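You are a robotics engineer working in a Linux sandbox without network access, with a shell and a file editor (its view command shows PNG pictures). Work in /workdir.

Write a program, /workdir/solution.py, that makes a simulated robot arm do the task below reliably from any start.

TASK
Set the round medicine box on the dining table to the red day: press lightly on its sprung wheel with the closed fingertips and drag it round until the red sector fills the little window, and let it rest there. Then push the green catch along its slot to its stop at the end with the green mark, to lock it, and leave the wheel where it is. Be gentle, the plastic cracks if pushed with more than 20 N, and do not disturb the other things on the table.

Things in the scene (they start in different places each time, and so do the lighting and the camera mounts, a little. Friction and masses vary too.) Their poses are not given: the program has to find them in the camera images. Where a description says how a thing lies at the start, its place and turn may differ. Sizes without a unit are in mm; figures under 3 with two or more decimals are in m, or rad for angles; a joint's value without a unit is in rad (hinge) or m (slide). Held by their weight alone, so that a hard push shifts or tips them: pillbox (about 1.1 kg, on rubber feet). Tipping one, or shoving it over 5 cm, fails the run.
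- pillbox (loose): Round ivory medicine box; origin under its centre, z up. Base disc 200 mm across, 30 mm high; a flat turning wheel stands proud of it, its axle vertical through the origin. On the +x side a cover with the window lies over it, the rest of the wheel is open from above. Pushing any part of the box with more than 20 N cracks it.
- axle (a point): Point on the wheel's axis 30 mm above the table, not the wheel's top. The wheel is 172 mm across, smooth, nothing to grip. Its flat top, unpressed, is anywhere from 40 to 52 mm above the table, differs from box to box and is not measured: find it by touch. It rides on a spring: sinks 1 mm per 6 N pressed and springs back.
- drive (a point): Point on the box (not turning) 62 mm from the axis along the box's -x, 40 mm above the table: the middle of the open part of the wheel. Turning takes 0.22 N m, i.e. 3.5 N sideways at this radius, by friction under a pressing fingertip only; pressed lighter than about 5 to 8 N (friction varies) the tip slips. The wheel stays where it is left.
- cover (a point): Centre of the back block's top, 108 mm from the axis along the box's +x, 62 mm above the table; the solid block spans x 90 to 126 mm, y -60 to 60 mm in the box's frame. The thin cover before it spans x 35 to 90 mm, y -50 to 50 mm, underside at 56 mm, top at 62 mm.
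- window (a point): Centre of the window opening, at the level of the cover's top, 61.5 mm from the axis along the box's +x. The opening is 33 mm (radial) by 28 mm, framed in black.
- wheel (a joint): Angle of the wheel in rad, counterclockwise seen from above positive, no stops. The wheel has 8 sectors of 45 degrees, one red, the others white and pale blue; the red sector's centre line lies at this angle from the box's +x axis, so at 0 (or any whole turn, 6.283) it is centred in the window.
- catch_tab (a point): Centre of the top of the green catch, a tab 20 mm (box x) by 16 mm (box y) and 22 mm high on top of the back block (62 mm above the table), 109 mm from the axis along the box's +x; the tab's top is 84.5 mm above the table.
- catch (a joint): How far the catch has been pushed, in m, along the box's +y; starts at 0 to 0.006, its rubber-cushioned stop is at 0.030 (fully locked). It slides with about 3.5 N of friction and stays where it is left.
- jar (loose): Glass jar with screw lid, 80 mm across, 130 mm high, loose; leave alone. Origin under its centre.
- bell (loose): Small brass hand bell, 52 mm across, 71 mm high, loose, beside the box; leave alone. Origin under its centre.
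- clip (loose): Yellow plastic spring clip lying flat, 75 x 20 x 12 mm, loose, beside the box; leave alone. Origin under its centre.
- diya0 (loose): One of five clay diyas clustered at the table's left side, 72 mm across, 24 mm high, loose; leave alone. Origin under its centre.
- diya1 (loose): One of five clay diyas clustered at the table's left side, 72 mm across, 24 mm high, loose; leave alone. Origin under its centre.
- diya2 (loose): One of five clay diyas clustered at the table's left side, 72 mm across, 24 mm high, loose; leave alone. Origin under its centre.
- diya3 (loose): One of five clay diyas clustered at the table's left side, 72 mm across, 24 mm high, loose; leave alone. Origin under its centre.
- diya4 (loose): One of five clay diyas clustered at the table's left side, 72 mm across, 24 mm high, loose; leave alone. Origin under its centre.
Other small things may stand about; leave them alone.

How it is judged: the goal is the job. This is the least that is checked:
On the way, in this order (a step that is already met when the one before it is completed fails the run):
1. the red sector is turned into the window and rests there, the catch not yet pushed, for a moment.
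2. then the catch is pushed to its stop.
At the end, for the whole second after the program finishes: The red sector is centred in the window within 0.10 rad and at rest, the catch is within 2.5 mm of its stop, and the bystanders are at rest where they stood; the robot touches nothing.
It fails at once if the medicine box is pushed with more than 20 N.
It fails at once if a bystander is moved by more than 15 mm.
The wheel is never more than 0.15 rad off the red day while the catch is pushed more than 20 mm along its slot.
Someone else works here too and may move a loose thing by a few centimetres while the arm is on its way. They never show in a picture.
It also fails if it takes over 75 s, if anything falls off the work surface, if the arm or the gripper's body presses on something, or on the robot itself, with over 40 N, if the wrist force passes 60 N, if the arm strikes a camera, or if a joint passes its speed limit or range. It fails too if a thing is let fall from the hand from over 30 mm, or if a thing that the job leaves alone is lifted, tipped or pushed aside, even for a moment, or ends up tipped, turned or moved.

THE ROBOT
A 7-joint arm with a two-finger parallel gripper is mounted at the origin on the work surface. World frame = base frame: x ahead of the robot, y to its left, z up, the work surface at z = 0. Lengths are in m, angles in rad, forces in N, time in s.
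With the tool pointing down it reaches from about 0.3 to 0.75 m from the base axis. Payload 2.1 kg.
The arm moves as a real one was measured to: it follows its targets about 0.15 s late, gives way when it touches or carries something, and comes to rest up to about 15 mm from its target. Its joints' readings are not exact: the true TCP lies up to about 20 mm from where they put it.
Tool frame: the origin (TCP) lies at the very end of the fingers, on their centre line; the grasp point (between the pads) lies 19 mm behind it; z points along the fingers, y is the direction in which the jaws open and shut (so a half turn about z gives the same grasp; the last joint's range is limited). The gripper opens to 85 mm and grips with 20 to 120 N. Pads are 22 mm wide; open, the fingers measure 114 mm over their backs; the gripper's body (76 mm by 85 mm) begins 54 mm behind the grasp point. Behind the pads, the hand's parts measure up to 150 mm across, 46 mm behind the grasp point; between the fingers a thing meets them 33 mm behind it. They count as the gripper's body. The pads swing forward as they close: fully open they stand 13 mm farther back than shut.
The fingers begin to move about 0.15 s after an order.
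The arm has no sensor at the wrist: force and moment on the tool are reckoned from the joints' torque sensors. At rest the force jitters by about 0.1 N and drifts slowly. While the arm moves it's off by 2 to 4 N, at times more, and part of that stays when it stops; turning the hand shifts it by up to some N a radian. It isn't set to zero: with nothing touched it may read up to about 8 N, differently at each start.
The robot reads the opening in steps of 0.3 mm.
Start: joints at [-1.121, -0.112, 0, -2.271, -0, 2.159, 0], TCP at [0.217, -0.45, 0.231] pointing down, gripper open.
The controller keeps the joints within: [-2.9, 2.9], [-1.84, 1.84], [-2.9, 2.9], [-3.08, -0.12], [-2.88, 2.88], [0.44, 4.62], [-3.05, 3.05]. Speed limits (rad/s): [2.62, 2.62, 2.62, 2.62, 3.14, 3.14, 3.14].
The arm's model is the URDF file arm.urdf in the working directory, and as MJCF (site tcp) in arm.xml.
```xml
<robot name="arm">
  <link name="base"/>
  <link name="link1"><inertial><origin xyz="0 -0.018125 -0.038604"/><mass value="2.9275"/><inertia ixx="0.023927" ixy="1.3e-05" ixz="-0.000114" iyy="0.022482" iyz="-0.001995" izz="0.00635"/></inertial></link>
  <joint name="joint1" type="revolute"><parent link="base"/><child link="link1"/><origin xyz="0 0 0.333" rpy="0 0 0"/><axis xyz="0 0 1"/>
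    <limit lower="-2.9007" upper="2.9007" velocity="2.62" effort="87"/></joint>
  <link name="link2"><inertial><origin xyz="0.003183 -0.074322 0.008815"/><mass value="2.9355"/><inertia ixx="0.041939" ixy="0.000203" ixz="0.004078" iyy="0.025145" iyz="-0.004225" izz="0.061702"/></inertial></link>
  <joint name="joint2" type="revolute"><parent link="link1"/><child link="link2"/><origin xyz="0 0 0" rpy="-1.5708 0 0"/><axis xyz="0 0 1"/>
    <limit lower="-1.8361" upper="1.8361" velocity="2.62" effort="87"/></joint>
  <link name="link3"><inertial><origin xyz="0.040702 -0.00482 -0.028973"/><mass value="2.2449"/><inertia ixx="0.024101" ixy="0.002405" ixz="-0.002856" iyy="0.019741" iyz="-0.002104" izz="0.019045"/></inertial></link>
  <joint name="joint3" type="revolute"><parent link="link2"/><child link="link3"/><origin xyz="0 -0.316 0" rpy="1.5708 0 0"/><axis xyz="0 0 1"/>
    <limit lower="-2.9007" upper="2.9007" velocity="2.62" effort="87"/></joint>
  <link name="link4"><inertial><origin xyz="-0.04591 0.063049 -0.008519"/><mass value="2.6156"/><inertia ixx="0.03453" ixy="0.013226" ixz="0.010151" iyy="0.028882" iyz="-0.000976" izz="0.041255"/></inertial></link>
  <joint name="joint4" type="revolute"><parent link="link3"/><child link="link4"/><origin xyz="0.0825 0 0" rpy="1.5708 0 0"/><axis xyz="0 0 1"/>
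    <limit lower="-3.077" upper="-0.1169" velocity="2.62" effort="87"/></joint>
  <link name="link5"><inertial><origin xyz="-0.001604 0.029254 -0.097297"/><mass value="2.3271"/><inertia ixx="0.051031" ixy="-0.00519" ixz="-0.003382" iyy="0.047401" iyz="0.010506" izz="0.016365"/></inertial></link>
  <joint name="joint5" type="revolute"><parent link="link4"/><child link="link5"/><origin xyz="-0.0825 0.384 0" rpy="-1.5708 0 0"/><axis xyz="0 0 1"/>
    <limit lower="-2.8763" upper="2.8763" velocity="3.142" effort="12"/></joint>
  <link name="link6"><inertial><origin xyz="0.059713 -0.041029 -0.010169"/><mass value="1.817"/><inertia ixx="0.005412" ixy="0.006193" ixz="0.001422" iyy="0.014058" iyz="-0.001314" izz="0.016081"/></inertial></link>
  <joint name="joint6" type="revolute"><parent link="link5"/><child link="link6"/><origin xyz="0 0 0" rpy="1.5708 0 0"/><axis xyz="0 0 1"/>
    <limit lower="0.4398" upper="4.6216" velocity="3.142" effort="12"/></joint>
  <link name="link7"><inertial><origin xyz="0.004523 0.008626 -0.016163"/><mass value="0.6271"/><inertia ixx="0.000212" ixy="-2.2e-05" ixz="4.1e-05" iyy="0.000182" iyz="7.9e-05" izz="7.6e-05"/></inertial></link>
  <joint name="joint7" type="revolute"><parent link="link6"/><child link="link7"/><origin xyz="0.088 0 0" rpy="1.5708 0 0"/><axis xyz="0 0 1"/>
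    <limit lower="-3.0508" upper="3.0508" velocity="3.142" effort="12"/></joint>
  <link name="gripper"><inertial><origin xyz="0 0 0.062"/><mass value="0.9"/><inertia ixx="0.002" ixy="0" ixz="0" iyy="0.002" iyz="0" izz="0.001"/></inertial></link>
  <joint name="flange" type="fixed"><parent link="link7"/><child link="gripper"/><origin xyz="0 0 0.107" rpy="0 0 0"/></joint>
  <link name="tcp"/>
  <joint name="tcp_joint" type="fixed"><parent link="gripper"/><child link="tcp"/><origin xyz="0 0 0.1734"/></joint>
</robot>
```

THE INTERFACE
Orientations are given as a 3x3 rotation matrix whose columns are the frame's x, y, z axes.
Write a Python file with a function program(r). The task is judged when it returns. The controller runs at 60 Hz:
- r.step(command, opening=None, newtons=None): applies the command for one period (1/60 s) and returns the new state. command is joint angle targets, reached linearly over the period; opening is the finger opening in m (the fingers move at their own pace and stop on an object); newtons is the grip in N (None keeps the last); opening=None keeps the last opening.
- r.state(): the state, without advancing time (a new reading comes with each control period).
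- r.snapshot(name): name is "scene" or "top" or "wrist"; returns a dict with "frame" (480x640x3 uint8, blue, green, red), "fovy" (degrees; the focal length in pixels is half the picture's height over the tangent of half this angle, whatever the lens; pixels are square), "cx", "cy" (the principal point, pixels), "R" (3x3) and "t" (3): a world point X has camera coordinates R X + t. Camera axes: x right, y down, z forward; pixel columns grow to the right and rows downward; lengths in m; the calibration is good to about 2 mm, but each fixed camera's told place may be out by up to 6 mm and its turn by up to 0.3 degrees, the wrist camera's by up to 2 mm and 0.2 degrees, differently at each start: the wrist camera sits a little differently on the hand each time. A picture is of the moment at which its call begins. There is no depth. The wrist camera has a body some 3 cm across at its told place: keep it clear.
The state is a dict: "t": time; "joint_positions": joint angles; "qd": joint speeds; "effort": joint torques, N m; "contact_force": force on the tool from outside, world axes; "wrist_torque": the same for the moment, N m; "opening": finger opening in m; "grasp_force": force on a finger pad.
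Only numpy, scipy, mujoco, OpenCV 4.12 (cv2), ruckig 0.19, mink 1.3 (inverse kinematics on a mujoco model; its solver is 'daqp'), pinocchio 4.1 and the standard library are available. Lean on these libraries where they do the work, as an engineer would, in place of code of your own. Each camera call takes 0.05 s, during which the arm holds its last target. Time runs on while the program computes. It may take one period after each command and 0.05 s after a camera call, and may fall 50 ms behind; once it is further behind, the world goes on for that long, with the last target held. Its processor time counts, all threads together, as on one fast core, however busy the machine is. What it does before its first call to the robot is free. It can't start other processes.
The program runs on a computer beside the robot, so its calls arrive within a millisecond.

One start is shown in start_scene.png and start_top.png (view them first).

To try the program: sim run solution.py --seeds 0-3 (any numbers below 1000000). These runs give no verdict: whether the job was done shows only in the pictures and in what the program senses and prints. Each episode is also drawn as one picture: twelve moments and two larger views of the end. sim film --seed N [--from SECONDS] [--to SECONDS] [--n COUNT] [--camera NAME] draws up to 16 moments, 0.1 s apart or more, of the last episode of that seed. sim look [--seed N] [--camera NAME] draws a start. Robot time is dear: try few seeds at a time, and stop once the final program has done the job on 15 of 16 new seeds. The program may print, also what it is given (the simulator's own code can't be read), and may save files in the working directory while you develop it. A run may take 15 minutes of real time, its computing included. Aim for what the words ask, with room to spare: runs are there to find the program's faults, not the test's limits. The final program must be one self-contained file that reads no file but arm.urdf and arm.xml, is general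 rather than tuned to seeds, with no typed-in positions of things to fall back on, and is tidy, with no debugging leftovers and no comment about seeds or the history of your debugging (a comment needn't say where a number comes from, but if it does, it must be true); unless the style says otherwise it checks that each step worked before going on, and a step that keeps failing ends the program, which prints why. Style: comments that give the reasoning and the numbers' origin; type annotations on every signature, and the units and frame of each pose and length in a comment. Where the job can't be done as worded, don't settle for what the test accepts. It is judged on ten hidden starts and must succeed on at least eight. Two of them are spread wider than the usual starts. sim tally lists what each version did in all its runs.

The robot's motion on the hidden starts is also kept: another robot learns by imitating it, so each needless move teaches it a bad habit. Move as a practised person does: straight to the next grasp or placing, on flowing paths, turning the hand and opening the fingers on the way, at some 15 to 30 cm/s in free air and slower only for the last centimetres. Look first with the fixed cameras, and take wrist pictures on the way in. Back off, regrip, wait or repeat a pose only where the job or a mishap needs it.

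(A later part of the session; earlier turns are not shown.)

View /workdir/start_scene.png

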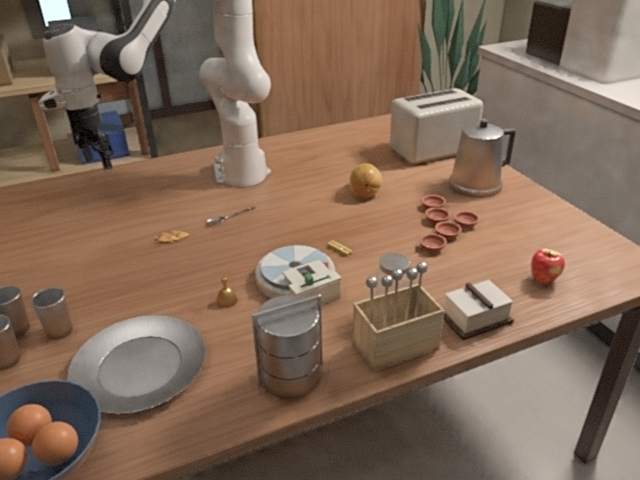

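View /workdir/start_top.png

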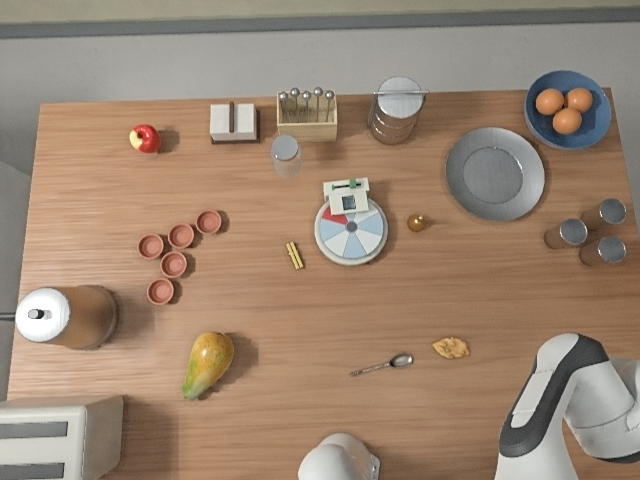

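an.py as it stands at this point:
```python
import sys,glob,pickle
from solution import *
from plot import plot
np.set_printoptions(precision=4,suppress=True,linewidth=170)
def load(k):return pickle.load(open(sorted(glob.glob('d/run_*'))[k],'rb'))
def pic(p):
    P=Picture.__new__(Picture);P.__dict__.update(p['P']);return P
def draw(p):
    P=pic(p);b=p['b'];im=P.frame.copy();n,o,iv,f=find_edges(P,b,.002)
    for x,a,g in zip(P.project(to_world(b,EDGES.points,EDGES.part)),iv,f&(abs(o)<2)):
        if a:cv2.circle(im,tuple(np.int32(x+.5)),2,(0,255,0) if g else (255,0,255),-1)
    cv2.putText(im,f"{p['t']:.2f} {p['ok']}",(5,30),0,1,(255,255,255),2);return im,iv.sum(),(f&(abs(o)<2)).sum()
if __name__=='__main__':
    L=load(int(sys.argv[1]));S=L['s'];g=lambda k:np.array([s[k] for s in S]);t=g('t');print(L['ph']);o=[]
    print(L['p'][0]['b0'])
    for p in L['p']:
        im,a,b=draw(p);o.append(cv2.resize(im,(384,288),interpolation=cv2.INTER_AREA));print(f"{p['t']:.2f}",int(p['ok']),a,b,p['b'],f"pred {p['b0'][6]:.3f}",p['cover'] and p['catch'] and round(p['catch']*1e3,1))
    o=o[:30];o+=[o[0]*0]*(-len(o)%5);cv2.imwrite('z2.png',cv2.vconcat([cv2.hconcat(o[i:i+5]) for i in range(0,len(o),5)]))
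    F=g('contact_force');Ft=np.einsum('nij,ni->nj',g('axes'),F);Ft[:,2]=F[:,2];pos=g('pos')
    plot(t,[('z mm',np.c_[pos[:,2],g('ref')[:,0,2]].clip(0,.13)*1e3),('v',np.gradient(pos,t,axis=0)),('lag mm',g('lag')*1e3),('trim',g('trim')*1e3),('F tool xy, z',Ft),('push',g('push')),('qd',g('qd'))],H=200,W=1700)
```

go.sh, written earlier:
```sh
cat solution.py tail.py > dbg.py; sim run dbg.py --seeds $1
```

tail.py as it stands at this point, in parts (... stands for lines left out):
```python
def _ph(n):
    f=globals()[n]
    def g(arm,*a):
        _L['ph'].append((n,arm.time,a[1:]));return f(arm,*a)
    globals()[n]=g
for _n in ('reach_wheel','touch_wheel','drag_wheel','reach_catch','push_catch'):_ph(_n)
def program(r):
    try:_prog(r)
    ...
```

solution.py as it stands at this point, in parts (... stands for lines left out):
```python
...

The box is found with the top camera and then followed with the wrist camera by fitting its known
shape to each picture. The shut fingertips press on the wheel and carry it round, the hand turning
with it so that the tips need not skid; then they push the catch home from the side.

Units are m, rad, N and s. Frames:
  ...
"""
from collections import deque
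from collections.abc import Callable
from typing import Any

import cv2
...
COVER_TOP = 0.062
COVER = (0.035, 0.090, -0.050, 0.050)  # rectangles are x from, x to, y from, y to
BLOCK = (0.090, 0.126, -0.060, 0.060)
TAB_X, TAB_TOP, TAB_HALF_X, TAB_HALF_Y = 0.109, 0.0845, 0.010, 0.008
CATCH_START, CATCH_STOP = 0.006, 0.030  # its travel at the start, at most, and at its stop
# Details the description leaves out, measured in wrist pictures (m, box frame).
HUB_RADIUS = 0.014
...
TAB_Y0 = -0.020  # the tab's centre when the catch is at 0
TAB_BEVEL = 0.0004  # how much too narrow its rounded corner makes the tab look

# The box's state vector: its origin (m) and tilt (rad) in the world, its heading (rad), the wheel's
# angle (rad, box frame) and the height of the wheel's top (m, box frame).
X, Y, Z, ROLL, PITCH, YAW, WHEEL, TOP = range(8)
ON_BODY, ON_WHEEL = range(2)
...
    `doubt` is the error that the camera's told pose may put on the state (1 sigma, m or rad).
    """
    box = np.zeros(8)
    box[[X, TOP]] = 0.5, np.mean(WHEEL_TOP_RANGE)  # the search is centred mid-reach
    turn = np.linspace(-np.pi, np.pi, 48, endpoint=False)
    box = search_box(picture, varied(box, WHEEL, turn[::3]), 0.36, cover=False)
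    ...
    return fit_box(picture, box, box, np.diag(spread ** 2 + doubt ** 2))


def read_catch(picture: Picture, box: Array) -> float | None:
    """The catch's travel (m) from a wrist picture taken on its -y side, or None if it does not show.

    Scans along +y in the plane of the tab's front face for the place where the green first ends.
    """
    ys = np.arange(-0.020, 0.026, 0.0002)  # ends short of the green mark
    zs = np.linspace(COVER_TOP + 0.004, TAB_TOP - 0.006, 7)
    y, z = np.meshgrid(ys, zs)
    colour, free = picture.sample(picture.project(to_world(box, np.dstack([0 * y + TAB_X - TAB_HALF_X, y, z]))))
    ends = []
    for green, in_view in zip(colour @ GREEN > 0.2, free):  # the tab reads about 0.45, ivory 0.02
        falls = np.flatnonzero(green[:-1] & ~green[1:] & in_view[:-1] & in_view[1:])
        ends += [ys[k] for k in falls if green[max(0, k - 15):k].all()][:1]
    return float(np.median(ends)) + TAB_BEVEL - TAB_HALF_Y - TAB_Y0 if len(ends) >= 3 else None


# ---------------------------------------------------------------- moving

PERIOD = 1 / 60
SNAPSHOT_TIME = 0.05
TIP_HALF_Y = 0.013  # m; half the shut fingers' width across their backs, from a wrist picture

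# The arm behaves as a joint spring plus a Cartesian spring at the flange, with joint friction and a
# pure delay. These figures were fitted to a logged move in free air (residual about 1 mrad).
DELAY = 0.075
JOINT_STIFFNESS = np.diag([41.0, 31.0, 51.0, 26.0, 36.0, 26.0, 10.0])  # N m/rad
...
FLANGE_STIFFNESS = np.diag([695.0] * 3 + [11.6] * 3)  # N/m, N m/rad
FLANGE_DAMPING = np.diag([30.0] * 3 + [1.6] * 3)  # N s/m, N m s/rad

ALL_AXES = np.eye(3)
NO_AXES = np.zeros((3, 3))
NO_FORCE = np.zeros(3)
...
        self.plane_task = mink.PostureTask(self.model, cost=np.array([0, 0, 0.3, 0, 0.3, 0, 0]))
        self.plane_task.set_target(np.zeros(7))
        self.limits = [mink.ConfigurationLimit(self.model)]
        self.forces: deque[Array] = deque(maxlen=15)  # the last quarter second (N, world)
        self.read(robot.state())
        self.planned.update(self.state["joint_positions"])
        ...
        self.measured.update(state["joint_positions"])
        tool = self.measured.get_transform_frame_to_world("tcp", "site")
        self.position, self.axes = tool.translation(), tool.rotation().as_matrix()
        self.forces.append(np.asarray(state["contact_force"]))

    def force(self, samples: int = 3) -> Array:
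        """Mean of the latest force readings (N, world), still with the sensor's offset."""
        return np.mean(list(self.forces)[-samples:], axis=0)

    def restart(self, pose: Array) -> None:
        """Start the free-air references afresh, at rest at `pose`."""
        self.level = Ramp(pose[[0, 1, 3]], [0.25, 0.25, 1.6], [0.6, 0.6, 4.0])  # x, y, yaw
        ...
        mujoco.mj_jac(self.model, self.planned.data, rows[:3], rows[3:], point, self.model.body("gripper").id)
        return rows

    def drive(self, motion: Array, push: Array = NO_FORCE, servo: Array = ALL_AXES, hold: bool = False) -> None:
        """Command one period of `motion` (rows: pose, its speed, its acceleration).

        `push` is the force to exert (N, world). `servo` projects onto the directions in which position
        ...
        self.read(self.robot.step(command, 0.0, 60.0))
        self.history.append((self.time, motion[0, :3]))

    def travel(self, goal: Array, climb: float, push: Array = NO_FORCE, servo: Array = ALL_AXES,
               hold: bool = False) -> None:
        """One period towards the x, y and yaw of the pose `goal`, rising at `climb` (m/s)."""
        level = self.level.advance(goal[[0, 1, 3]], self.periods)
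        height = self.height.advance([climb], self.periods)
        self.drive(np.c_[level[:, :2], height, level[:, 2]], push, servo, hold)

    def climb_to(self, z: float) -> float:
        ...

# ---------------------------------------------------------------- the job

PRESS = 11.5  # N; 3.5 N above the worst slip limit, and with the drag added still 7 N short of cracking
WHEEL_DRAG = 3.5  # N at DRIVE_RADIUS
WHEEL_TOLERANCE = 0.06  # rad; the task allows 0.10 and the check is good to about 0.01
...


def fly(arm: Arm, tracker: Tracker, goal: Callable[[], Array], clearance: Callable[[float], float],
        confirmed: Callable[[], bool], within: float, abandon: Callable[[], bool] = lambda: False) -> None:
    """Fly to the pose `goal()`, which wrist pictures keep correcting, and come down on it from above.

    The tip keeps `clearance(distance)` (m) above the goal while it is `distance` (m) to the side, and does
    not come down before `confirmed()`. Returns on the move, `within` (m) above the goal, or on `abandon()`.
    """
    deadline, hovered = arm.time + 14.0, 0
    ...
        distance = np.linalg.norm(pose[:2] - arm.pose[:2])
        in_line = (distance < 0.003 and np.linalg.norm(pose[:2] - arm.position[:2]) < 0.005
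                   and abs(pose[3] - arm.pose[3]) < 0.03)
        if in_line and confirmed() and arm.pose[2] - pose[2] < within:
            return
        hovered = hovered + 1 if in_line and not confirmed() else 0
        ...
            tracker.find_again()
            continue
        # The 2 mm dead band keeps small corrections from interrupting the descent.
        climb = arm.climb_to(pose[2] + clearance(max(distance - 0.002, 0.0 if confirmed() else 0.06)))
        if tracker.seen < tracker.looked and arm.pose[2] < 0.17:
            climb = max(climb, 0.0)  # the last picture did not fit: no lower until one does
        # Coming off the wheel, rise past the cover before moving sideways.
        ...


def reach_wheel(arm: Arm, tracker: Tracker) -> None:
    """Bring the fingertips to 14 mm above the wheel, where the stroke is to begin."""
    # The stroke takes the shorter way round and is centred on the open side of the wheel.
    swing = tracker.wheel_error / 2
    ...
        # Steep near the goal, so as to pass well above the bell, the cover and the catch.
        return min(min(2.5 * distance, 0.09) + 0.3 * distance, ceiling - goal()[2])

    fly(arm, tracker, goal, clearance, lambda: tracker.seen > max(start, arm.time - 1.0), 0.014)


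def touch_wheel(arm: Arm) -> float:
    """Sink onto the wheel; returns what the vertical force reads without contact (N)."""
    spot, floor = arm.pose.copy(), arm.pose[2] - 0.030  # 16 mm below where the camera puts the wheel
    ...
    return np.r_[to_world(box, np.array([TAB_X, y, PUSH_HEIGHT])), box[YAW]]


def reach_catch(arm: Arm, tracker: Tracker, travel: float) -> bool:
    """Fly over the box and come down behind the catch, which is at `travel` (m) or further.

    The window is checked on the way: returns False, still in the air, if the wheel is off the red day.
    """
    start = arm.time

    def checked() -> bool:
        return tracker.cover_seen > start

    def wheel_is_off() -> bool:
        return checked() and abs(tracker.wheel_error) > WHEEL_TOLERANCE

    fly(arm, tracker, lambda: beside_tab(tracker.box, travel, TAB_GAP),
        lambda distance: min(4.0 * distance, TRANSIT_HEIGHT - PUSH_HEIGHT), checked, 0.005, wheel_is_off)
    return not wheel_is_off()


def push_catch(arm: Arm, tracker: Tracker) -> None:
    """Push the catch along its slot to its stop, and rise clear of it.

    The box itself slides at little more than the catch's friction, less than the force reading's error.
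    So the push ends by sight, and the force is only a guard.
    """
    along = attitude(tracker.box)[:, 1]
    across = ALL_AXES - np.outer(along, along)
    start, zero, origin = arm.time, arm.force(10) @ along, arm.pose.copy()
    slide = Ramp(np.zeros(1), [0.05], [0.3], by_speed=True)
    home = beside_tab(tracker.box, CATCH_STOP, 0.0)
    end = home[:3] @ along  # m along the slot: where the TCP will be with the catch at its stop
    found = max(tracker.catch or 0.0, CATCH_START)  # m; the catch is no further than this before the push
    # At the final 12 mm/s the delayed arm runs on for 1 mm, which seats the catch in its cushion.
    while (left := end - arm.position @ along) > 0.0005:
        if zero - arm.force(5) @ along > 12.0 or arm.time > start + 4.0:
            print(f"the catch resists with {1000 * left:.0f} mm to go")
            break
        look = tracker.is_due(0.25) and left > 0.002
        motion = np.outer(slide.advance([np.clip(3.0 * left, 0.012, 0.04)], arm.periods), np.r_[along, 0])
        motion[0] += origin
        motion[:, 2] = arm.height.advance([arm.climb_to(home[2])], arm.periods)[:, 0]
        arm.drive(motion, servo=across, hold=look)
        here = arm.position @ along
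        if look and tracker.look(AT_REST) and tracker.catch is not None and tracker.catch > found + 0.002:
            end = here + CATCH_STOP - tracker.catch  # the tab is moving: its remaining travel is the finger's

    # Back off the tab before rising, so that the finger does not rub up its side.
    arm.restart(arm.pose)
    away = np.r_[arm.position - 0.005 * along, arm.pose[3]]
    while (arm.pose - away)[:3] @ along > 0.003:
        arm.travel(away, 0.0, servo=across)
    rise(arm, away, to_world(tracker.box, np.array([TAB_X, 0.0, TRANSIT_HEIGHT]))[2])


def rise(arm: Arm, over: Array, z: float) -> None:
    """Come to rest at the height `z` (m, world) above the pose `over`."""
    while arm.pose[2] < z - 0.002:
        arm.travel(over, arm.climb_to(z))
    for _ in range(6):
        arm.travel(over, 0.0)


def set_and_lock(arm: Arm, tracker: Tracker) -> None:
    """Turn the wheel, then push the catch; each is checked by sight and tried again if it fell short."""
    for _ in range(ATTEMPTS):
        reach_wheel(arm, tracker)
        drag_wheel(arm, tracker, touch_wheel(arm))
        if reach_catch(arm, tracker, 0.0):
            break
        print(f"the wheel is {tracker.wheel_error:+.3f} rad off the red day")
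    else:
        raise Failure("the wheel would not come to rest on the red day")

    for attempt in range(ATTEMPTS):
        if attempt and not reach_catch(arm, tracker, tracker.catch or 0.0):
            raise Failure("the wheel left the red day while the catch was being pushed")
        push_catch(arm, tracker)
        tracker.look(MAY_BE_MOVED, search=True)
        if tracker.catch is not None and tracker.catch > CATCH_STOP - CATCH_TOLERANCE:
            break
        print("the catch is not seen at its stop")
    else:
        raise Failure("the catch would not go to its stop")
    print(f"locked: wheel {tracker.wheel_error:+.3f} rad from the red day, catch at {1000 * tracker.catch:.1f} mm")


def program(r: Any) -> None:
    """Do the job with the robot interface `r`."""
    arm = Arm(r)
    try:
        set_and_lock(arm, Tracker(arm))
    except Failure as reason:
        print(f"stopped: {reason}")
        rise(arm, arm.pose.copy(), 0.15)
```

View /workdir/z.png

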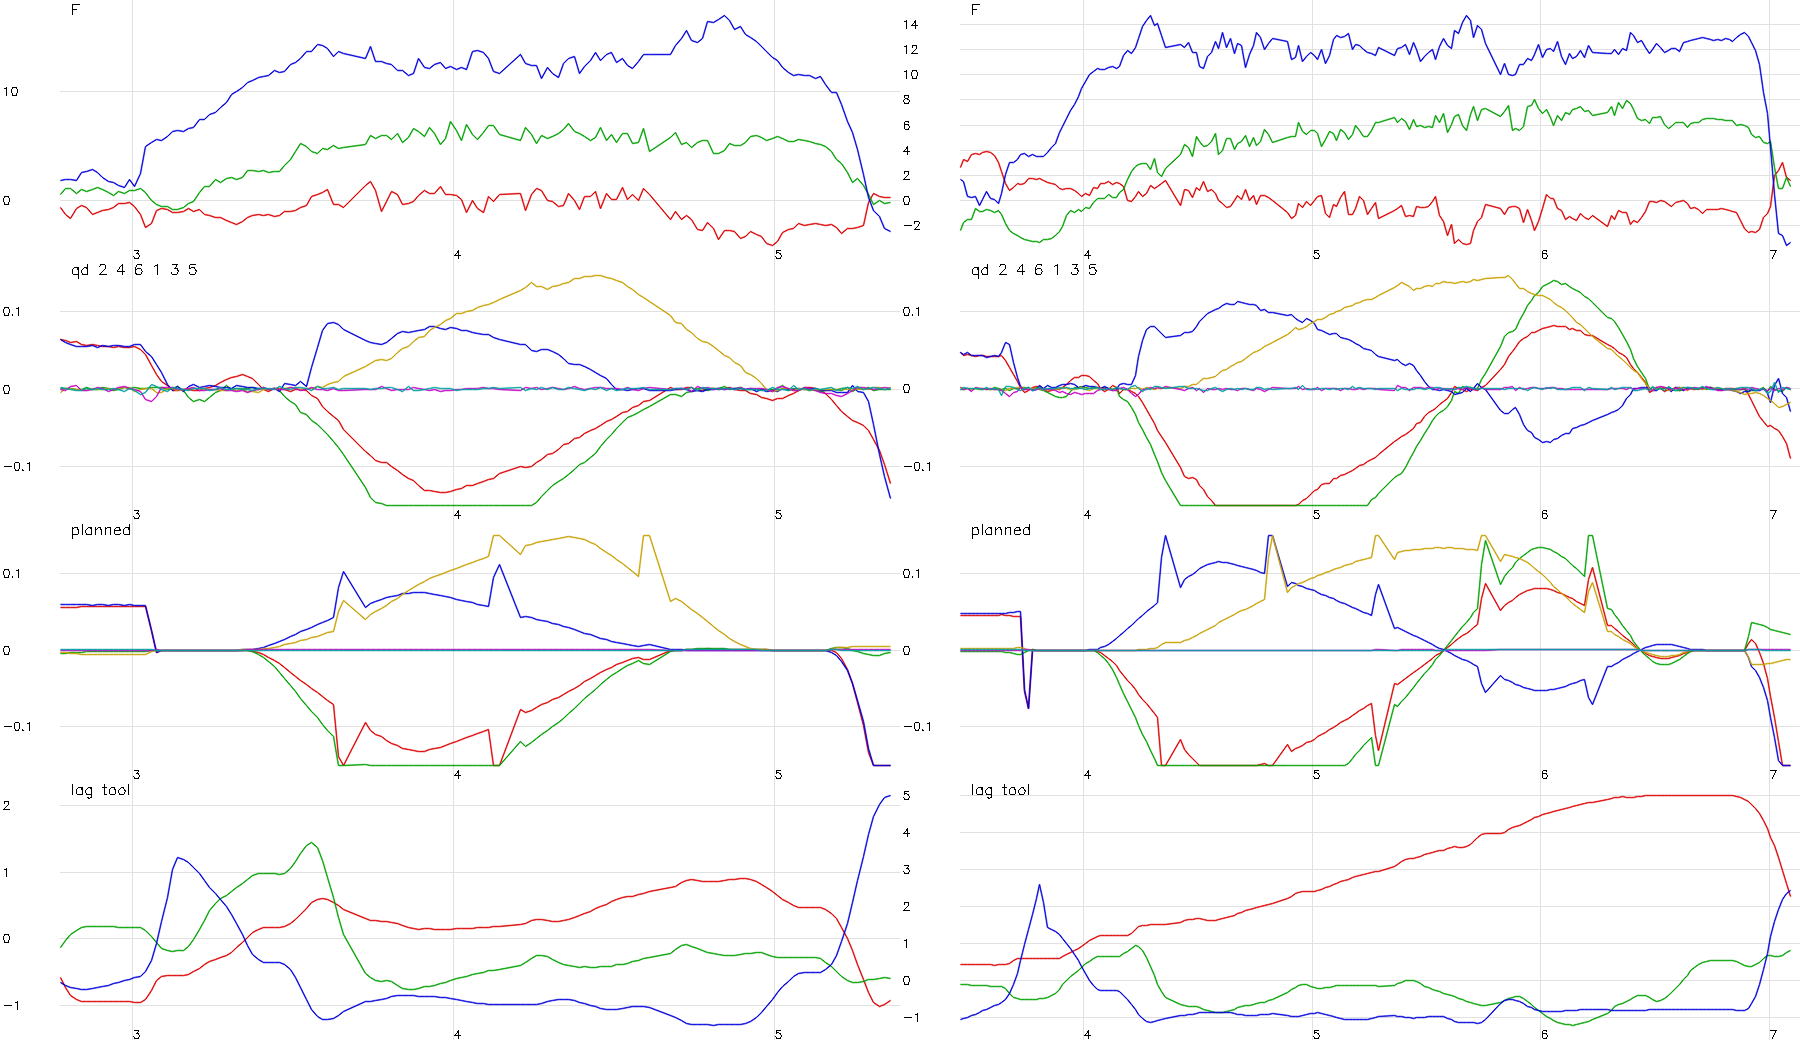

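```bash
cd /workdir; python - <<'E'
s=open('solution.py').read()
def rep(a,b):
    global s
    assert s.count(a)==1,a
    s=s.replace(a,b)
def between(a,b,new):
    global s
    i=s.index(a);j=s.index(b,i) if b else len(s);s=s[:i]+new+s[j:]
rep("""with it so that the tips need not skid; then they push the catch home from the side.""","""with it so that the tips need not skid. Then they push the catch home the same way, from on top: a
level push at its side can swivel the box on its feet instead, whereas pressing down pins the box.""")
between("TAB_Y0 =","\n# The box's state","TAB_Y0 = -0.0185  # the tab's centre when the catch is at 0\n")
rep("TAB_X, TAB_TOP, TAB_HALF_X, TAB_HALF_Y = 0.109, 0.0845, 0.010, 0.008","TAB_X, TAB_FRONT, TAB_TOP = 0.109, 0.099, 0.0845")
rep("CATCH_START, CATCH_STOP = 0.006, 0.030  # its travel at the start, at most, and at its stop","CATCH_START, CATCH_STOP = 0.003, 0.030  # its travel at the start (give or take 3 mm) and at its stop")
rep("box[[X, TOP]] = 0.5, np.mean(WHEEL_TOP_RANGE)","box[[X, TOP]] = 0.5, np.mean(WHEEL_TOP_RANGE)")
between("def read_catch","# ------",'''def read_catch(picture: Picture, box: Array) -> float | None:
    """The catch's travel (m) from a wrist picture, or None if the tab does not show clearly.

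    Scans across the foot of the tab's front face, which stays in view under the fingertips.
    """
    ys = np.arange(-0.032, 0.026, 0.0002)  # m, box frame; ends short of the green mark
    y, z = np.meshgrid(ys, COVER_TOP + np.linspace(0.0015, 0.005, 5))
    colour, free = picture.sample(picture.project(to_world(box, np.dstack([np.full_like(y, TAB_FRONT), y, z]))))
    green = (colour @ GREEN).mean(axis=0)
    # Measured: ivory reads 0.02 and the tab 0.1 to 0.3 with the light, so its sides are at half the peak.
    ivory, peak = np.percentile(green, [30, 90])
    tab = ys[green > (ivory + peak) / 2]
    if not free.all() or peak - ivory < 0.04 or not 0.011 < np.ptp(tab) < 0.018:  # it is 16 mm wide, rounded
        return None
    return float(tab.mean()) - TAB_Y0


''')
between("TIP_HALF_Y =","\n# The arm behaves","")
rep("ALL_AXES = np.eye(3)","""# Some joint friction leaks into the vertical force reading (N per joint, by its direction of motion);
# fitted to logged moves in free air.
FRICTION_LEAK = np.array([0.0, 0.68, 0.0, -0.41, 0.0, 0.32, 0.0])

ALL_AXES = np.eye(3)""")
rep("self.forces: deque[Array] = deque(maxlen=15)  # the last quarter second (N, world)","self.lifts: deque[float] = deque(maxlen=15)  # N, upward on the tool, over the last quarter second")
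rep("""self.forces.append(np.asarray(state["contact_force"]))""","""self.lifts.append(state["contact_force"][2] - FRICTION_LEAK @ np.tanh(np.asarray(state["qd"]) / 0.02))""")
between("    def force(","    def restart",'''    def lift(self, samples: int = 3) -> float:
        """Mean of the latest readings of the upward force on the tool (N), still with the sensor's offset."""
        return float(np.mean(list(self.lifts)[-samples:]))

''')
rep("""climb: float, push: Array = NO_FORCE, servo: Array = ALL_AXES,
               hold: bool = False)""","climb: float, servo: Array = ALL_AXES, hold: bool = False)")
rep("level[:, 2]], push, servo, hold)","level[:, 2]], NO_FORCE, servo, hold)")
rep("push: Array = NO_FORCE, servo: Array = ALL_AXES, hold: bool = False) -> None:\n        \"\"\"Command","push: Array, servo: Array, hold: bool) -> None:\n        \"\"\"Command")
between("PRESS = 11.5","def fly(",'''PRESS = 11.0  # N; 3 N above the worst slip limit. Sticking joints add up to 4 N, well short of cracking
RESISTANCE = 3.5  # N sideways, of the wheel at DRIVE_RADIUS and of the catch alike
WHEEL_TOLERANCE = 0.06  # rad; the task allows 0.10, the rest is left for the camera's error
CATCH_TOLERANCE = 0.0015  # m; the task allows 2.5 mm, likewise
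MAX_SWING = 1.75  # rad to either side of the box's -x; the fingers then clear the cover by about 10 mm
HOVER = 0.014  # m above a surface, where the fingers slow down to feel for it
TOUCH_SPEED = 0.025  # m/s; meets the plastic with only a few newtons
TAB_CLEARANCE = 0.025  # m above the tab, the highest part of the box, when flying over it
ATTEMPTS = 3


''')
rep("confirmed: Callable[[], bool], within: float, abandon","confirmed: Callable[[], bool], abandon")
rep("Returns on the move, `within` (m) above the goal, or on `abandon()`.","Returns on the move, HOVER above the goal, or on `abandon()`.")
rep("pose[2] < within:","pose[2] < HOVER:")
rep("""        climb = arm.climb_to(pose[2] + clearance(max(distance - 0.002, 0.0 if confirmed() else 0.06)))
""","""        height = clearance(max(distance - 0.002, 0.0 if confirmed() else 0.06))
        climb = arm.climb_to(pose[2] + max(height, 0.0 if in_line else HOVER))
""")
rep("Bring the fingertips to 14 mm above the wheel","Bring the fingertips to just above the wheel")
rep("arm.time - 1.0), 0.014)","arm.time - 1.0))")
between("def touch_wheel","def rise(",'''def reach_catch(arm: Arm, tracker: Tracker, travel: float) -> bool:
    """Bring the fingertips to just above the tab, the catch being at about `travel` (m).

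    The window is checked on the way: returns False, still in the air, if the wheel is off the red day.
    """
    start = arm.time

    def goal() -> Array:
        # The jaws' axis lies along the slot, which keeps the knuckles over the box and the window in view.
        return np.r_[to_world(tracker.box, np.array([TAB_X, TAB_Y0 + travel, TAB_TOP])), tracker.box[YAW]]

    def checked() -> bool:
        return tracker.cover_seen > start

    def wheel_is_off() -> bool:
        return checked() and abs(tracker.wheel_error) > WHEEL_TOLERANCE

    fly(arm, tracker, goal, lambda distance: min(distance, TAB_CLEARANCE), checked, wheel_is_off)
    return not wheel_is_off()


def touch(arm: Arm, what: str) -> float:
    """Sink from HOVER until the tips meet `what`; returns what the lift reads without contact (N)."""
    spot, floor = arm.pose.copy(), arm.pose[2] - HOVER - 0.016  # m; the camera's height is good to a few mm
    for _ in range(8):  # about 5 mm: still in the air
        arm.travel(spot, -TOUCH_SPEED)
    zero = arm.lift(15)
    while arm.lift() - zero < 3.0:  # N; above the reading's wander at this speed
        if arm.pose[2] < floor:
            raise Failure(f"the fingertips found no {what} to press on")
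        arm.travel(spot, -TOUCH_SPEED, servo=ALL_AXES - np.outer(UP, UP))
    return zero


@dataclass
class Track:
    """The level arc or line along which a part of the box guides the fingertips; the hand turns with it."""

    origin: Array  # pose at progress 0
    direction: float  # rad, world: heading of growing progress there
    curvature: float  # 1/m, positive to the left
    span: tuple[float, float]  # m: least and greatest progress allowed
    speed: float  # m/s

    def axes(self, progress: float) -> tuple[Array, Array]:
        """Unit vectors (world) forward and to the left at `progress` (m)."""
        angle = self.direction + self.curvature * progress
        return heading(angle), heading(angle + np.pi / 2)

    def point(self, progress: float) -> Array:
        """The position (m, world) at `progress` (m), by way of the chord."""
        half_turn = self.curvature * progress / 2
        return self.origin[:3] + progress * np.sinc(half_turn / np.pi) * heading(self.direction + half_turn)

    def motion(self, progress: float, speed: float, gain: float, side: float) -> Array:
        """Rows for `Arm.drive` from the progress, its speed and acceleration, and an offset to the left (m)."""
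        forward, left = self.axes(progress)
        turn = self.curvature
        return np.array([np.r_[self.point(progress) + side * left, self.origin[3] + turn * progress],
                         np.r_[speed * forward, turn * speed],
                         np.r_[gain * forward + turn * speed ** 2 * left, turn * gain]])

    def locate(self, position: Array, near: float) -> tuple[float, float]:
        """Progress and offset to the left (m) of a world position that lies close to the progress `near`."""
        forward, left = self.axes(near)
        offset = position - self.point(near)
        return near + offset @ forward, offset @ left


def carry(arm: Arm, track: Track, zero: float, left: float, observe: Callable[[float], float]) -> float:
    """Press, carry the part under the fingertips `left` (m, signed) along `track`, and ease off.

    `zero` is from `touch`. `observe(left)` takes a picture and returns how far the part really has to go,
    which corrects for slip. Returns the distance (m) that is left at the end.
    """
    ramp = Ramp(np.zeros(1), [track.speed], [0.16])
    here, side = track.locate(arm.position, 0.0)

    def follow(end: float, press: float, drag: float, hold: bool = False) -> None:
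        """One period towards the progress `end` (m), exerting `press` downward and `drag` forward (N)."""
        nonlocal here, side
        progress, speed, gain = ramp.advance([end], arm.periods)[:, 0]
        push = drag * track.axes(progress)[0] - press * UP
        arm.drive(track.motion(progress, speed, gain, side), push, NO_AXES, hold)
        here, offset = track.locate(arm.position, here)
        side += 3.0 * PERIOD * (offset - side)  # give way sideways, so that all the grip goes into the stroke

    for press in np.linspace(3.0, PRESS, 12):
        follow(0.0, press, 0.0)
    aim, sense = here + observe(left), np.sign(left)
    start = looked = moving = arm.time
    press, drag, extra_drag = PRESS, 0.0, 0.0
    while True:
        end = np.clip(aim, *track.span)
        pressing = arm.lift() - zero
        if pressing > 17.0 or abs(arm.position[2] - track.origin[2]) > 0.008:
            print(f"broke off a stroke: pressing with {pressing:.1f} N at a height of {arm.position[2]:.3f} m")
            break
        # Done when the tips are within 0.8 mm, or when they are stuck: something holds the part back.
        if arm.time > start and ramp.arrived and (sense * (end - here) < 0.0008 or arm.time > moving + 0.4):
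            break
        if not ramp.arrived:
            moving = arm.time
        # Integral terms take up the joints' friction; both are slow against the arm's delay.
        if arm.time > start + 0.1:
            press = np.clip(press + 5.0 * PERIOD * (PRESS - pressing), PRESS - 8.0, PRESS + 6.0)
        extra_drag = np.clip(extra_drag + 1500.0 * PERIOD * arm.lag @ track.axes(here)[0], -4.0, 4.0)
        drag = sense * RESISTANCE * min(1.0, (arm.time - start) / 0.1) + extra_drag
        # No pictures once braking has begun: a late correction would only make the tips overshoot.
        look = arm.time > looked + 0.4 and sense * (end - here) > 0.35 * track.speed
        follow(end, press, drag, look)
        if look:
            aim, looked = here + observe(aim - here), arm.time

    # Take the sideways force off first, so that the tips do not skid as the press goes.
    stop = ramp.motion[0, 0]
    for share in np.linspace(1.0, 0.0, 12):
        follow(stop, press * min(1.0, 1.5 * share), drag * share ** 2)
    arm.restart(arm.pose)
    return aim - here


def turn_wheel(arm: Arm, tracker: Tracker) -> None:
    """From just above the wheel: press on it and drag it round to the red day."""
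    zero = touch(arm, "wheel")
    inward = (to_world(tracker.box, np.zeros(3), ON_WHEEL) - arm.position)[:2]
    radius, facing = np.linalg.norm(inward), np.arctan2(inward[1], inward[0])
    swing = wrap(facing - tracker.box[YAW])
    # At 6 N/mm the wheel sinks another 1.3 mm as the press builds up. Progress is counterclockwise.
    track = Track(np.r_[arm.position - 0.0013 * UP, arm.pose[3]], facing - np.pi / 2, 1 / radius,
                  (radius * (-MAX_SWING - swing), radius * (MAX_SWING - swing)), 0.075)

    def observe(left: float) -> float:
        tracker.box[WHEEL] = -left / radius
        tracker.look(WHEEL_TURNING)
        return -radius * tracker.box[WHEEL]

    left = carry(arm, track, zero, -radius * tracker.wheel_error, observe)
    tracker.box[WHEEL] = -left / radius
    tracker.loosen(WHEEL_TURNING)


def push_catch(arm: Arm, tracker: Tracker, travel: float) -> None:
    """From just above the tab, the catch being at about `travel` (m): push it to its stop and rise clear."""
    zero = touch(arm, "catch")
    home = CATCH_STOP + 0.001  # m; aiming 1 mm past the stop seats the catch in its cushion
    # With 6 mm of slip the tips still rest on more than half of the tab.
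    track = Track(np.r_[arm.position, arm.pose[3]], tracker.box[YAW] + np.pi / 2, 0.0,
                  (0.0, home - travel + 0.006), 0.035)

    def observe(left: float) -> float:
        tracker.look(AT_REST)
        return left if tracker.catch is None else home - tracker.catch

    carry(arm, track, zero, home - travel, observe)
    rise(arm, arm.pose[2] + TAB_CLEARANCE)


''')
between("def rise(","def set_and_lock",'''def rise(arm: Arm, z: float) -> None:
    """Go straight up to the height `z` (m, world) and come to rest."""
    over = arm.pose.copy()
    while arm.pose[2] < z - 0.002:
        arm.travel(over, arm.climb_to(z))
    for _ in range(6):
        arm.travel(over, 0.0)


''')
rep("""        drag_wheel(arm, tracker, touch_wheel(arm))
        if reach_catch(arm, tracker, 0.0):""","""        turn_wheel(arm, tracker)
        if reach_catch(arm, tracker, CATCH_START):""")
between("    for attempt in range(ATTEMPTS):","def program",'''    travel = CATCH_START
    for attempt in range(ATTEMPTS):
        if attempt and not reach_catch(arm, tracker, travel):
            raise Failure("the wheel left the red day while the catch was being pushed")
        push_catch(arm, tracker, travel)
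        travel = inspect_catch(tracker)
        if travel > CATCH_STOP - CATCH_TOLERANCE:
            break
        print(f"the catch stopped at {1000 * travel:.1f} mm")
    else:
        raise Failure("the catch would not go to its stop")
    if abs(tracker.wheel_error) > WHEEL_TOLERANCE + 0.02:  # allowing for the camera's scatter
        raise Failure(f"locked, but with the wheel {tracker.wheel_error:+.3f} rad off the red day")
    print(f"locked: wheel {tracker.wheel_error:+.3f} rad from the red day, catch at {1000 * travel:.1f} mm")


''')
rep("def set_and_lock",'''def inspect_catch(tracker: Tracker) -> float:
    """The catch's travel (m), seen from above it."""
    for _ in range(ATTEMPTS):
        if tracker.look(MAY_BE_MOVED, search=True) and tracker.catch is not None:
            return tracker.catch
    raise Failure("cannot see whether the catch is at its stop")


def set_and_lock''')
rep("rise(arm, arm.pose.copy(), 0.15)","rise(arm, 0.15)")
rep("from typing","from dataclasses import dataclass\nfrom typing")
open('solution.py','w').write(s)
E
sed -i "s/('reach_wheel','touch_wheel','drag_wheel','reach_catch','push_catch')/('reach_wheel','touch','carry','reach_catch','rise')/; s/_L\['ph'\].append((n,arm.time,a\[1:\]))/_L['ph'].append((n,arm.time,a[1] if n=='carry' else 0))/" tail.py
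python - <<'E'
from an import *
for k in range(4):
    L=load(k);print([None if (c:=read_catch(pic(p),p['b'])) is None else round(c*1e3,1) for p in L['p'] if p['cover']])
E
sh go.sh 1; python an.py -1
```

View /workdir/z.png

View /workdir/z2.png

```text
[3.7, None, None, 3.9, None, None, 10.0, 10.1, 10.0, None, None, None, 30.3, 30.3, 30.3, None, 30.3]
[None, None, None, 5.1, 5.1, None, None, None, 5.5, 5.5, 5.7, None, None, None, None, 5.6, 5.5, 5.5, None, None, None, None, 5.8]
[None, 2.0, 1.9, None, None, None, None, 10.8, 10.3, 10.1, None, None, None, None, None, None, None, None, None, None, None, None, None, None, None, 11.7, 11.6, 11.3, None, None, None, None, None, None, None, 29.7]
[None, 2.3, None, None, 1.3, 1.3, 1.2, None, None, None, None, 30.3, 30.2, 29.8, 29.6, None, 29.9, 30.0, 29.9, None, 29.7]
seed 1: ran (12.45 s, 0.13 s of it while the program computed)
  peaks (forces smoothed over 0.04 s; joint_speed as a share of its limit): {'wrist_N': 13.7, 'joint_speed': 0.59}
  printed:
    locked: wheel -0.019 rad from the red day, catch at 30.6 mm
    d/run_1799226686.88.pk [('reach_wheel', 0.18), ('touch', 3.12), ('carry', 3.72), ('reach_catch', 6.8), ('touch', 8.35), ('carry', 8.9), ('rise', 10.38)]
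seed 1 drawn, picture: /workdir/pics/film_8_1.png
1 run
[('reach_wheel', 0.1833, 0), ('touch', 3.1167, 0), ('carry', 3.7167, -0.9688160154628885), ('reach_catch', 6.8, 0), ('touch', 8.35, 0), ('carry', 8.9, -0.39640999024706275), ('rise', 10.3833, 0)]
[ 0.6016  0.0615  0.0038 -0.0008 -0.0024  0.4501  2.2298  0.0447]
1.58 0 0 0 [ 0.6016  0.0615  0.0038 -0.0008 -0.0024  0.4501  2.2298  0.0447] pred 2.230 False
1.90 0 0 0 [ 0.6016  0.0615  0.0038 -0.0008 -0.0024  0.4501  2.2298  0.0447] pred 2.230 False
2.22 1 146 143 [ 0.6221  0.041   0.0089  0.0001 -0.0209  0.449   2.2244  0.0449] pred 2.230 False
2.53 1 173 171 [ 0.622   0.0419  0.0078 -0.0002 -0.0245  0.4503  2.2215  0.0453] pred 2.224 None
2.87 1 58 57 [ 0.6204  0.0435  0.0068 -0.0005 -0.0202  0.4547  2.222   0.0452] pred 2.222 False
3.92 1 27 25 [ 0.6191  0.045   0.0073 -0.0003 -0.0195  0.4548  2.2282  0.0452] pred 2.222 False
4.40 1 26 25 [ 0.6188  0.0449  0.0069  0.0001 -0.0196  0.4549  2.102   0.0451] pred 2.084 False
4.88 1 26 24 [ 0.6192  0.0447  0.0076  0.0028 -0.0188  0.4551  1.5657  0.0451] pred 1.560 False
5.37 1 27 26 [ 0.6191  0.045   0.0074  0.0047 -0.0177  0.4552  1.0061  0.0451] pred 1.008 False
5.85 1 26 26 [ 0.6188  0.045   0.0075  0.0054 -0.0179  0.4552  0.4165  0.0451] pred 0.429 False
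7.08 1 32 29 [ 0.6187  0.0447  0.0081  0.0054 -0.0185  0.4355 -0.0106  0.0451] pred -0.004 False
7.42 1 70 65 [ 0.6198  0.0432  0.0087  0.0074 -0.0254  0.4359 -0.0089  0.0452] pred -0.011 False
7.73 1 240 225 [ 0.6211  0.0412  0.008  -0.013  -0.0266  0.4536 -0.0249  0.0456] pred -0.009 False
8.05 1 296 276 [ 0.622   0.0403  0.0064 -0.0198 -0.0354  0.4474 -0.0213  0.0451] pred -0.025 None
9.10 1 250 237 [ 0.6216  0.0409  0.0051 -0.0235 -0.0407  0.4467 -0.0173  0.0448] pred -0.021 5.7
9.58 1 247 233 [ 0.6215  0.0412  0.0052 -0.0241 -0.0407  0.447  -0.0177  0.0447] pred -0.017 13.0
11.10 1 263 255 [ 0.6225  0.0407  0.0062 -0.0237 -0.0414  0.4469 -0.0185  0.0446] pred -0.018 30.6
```

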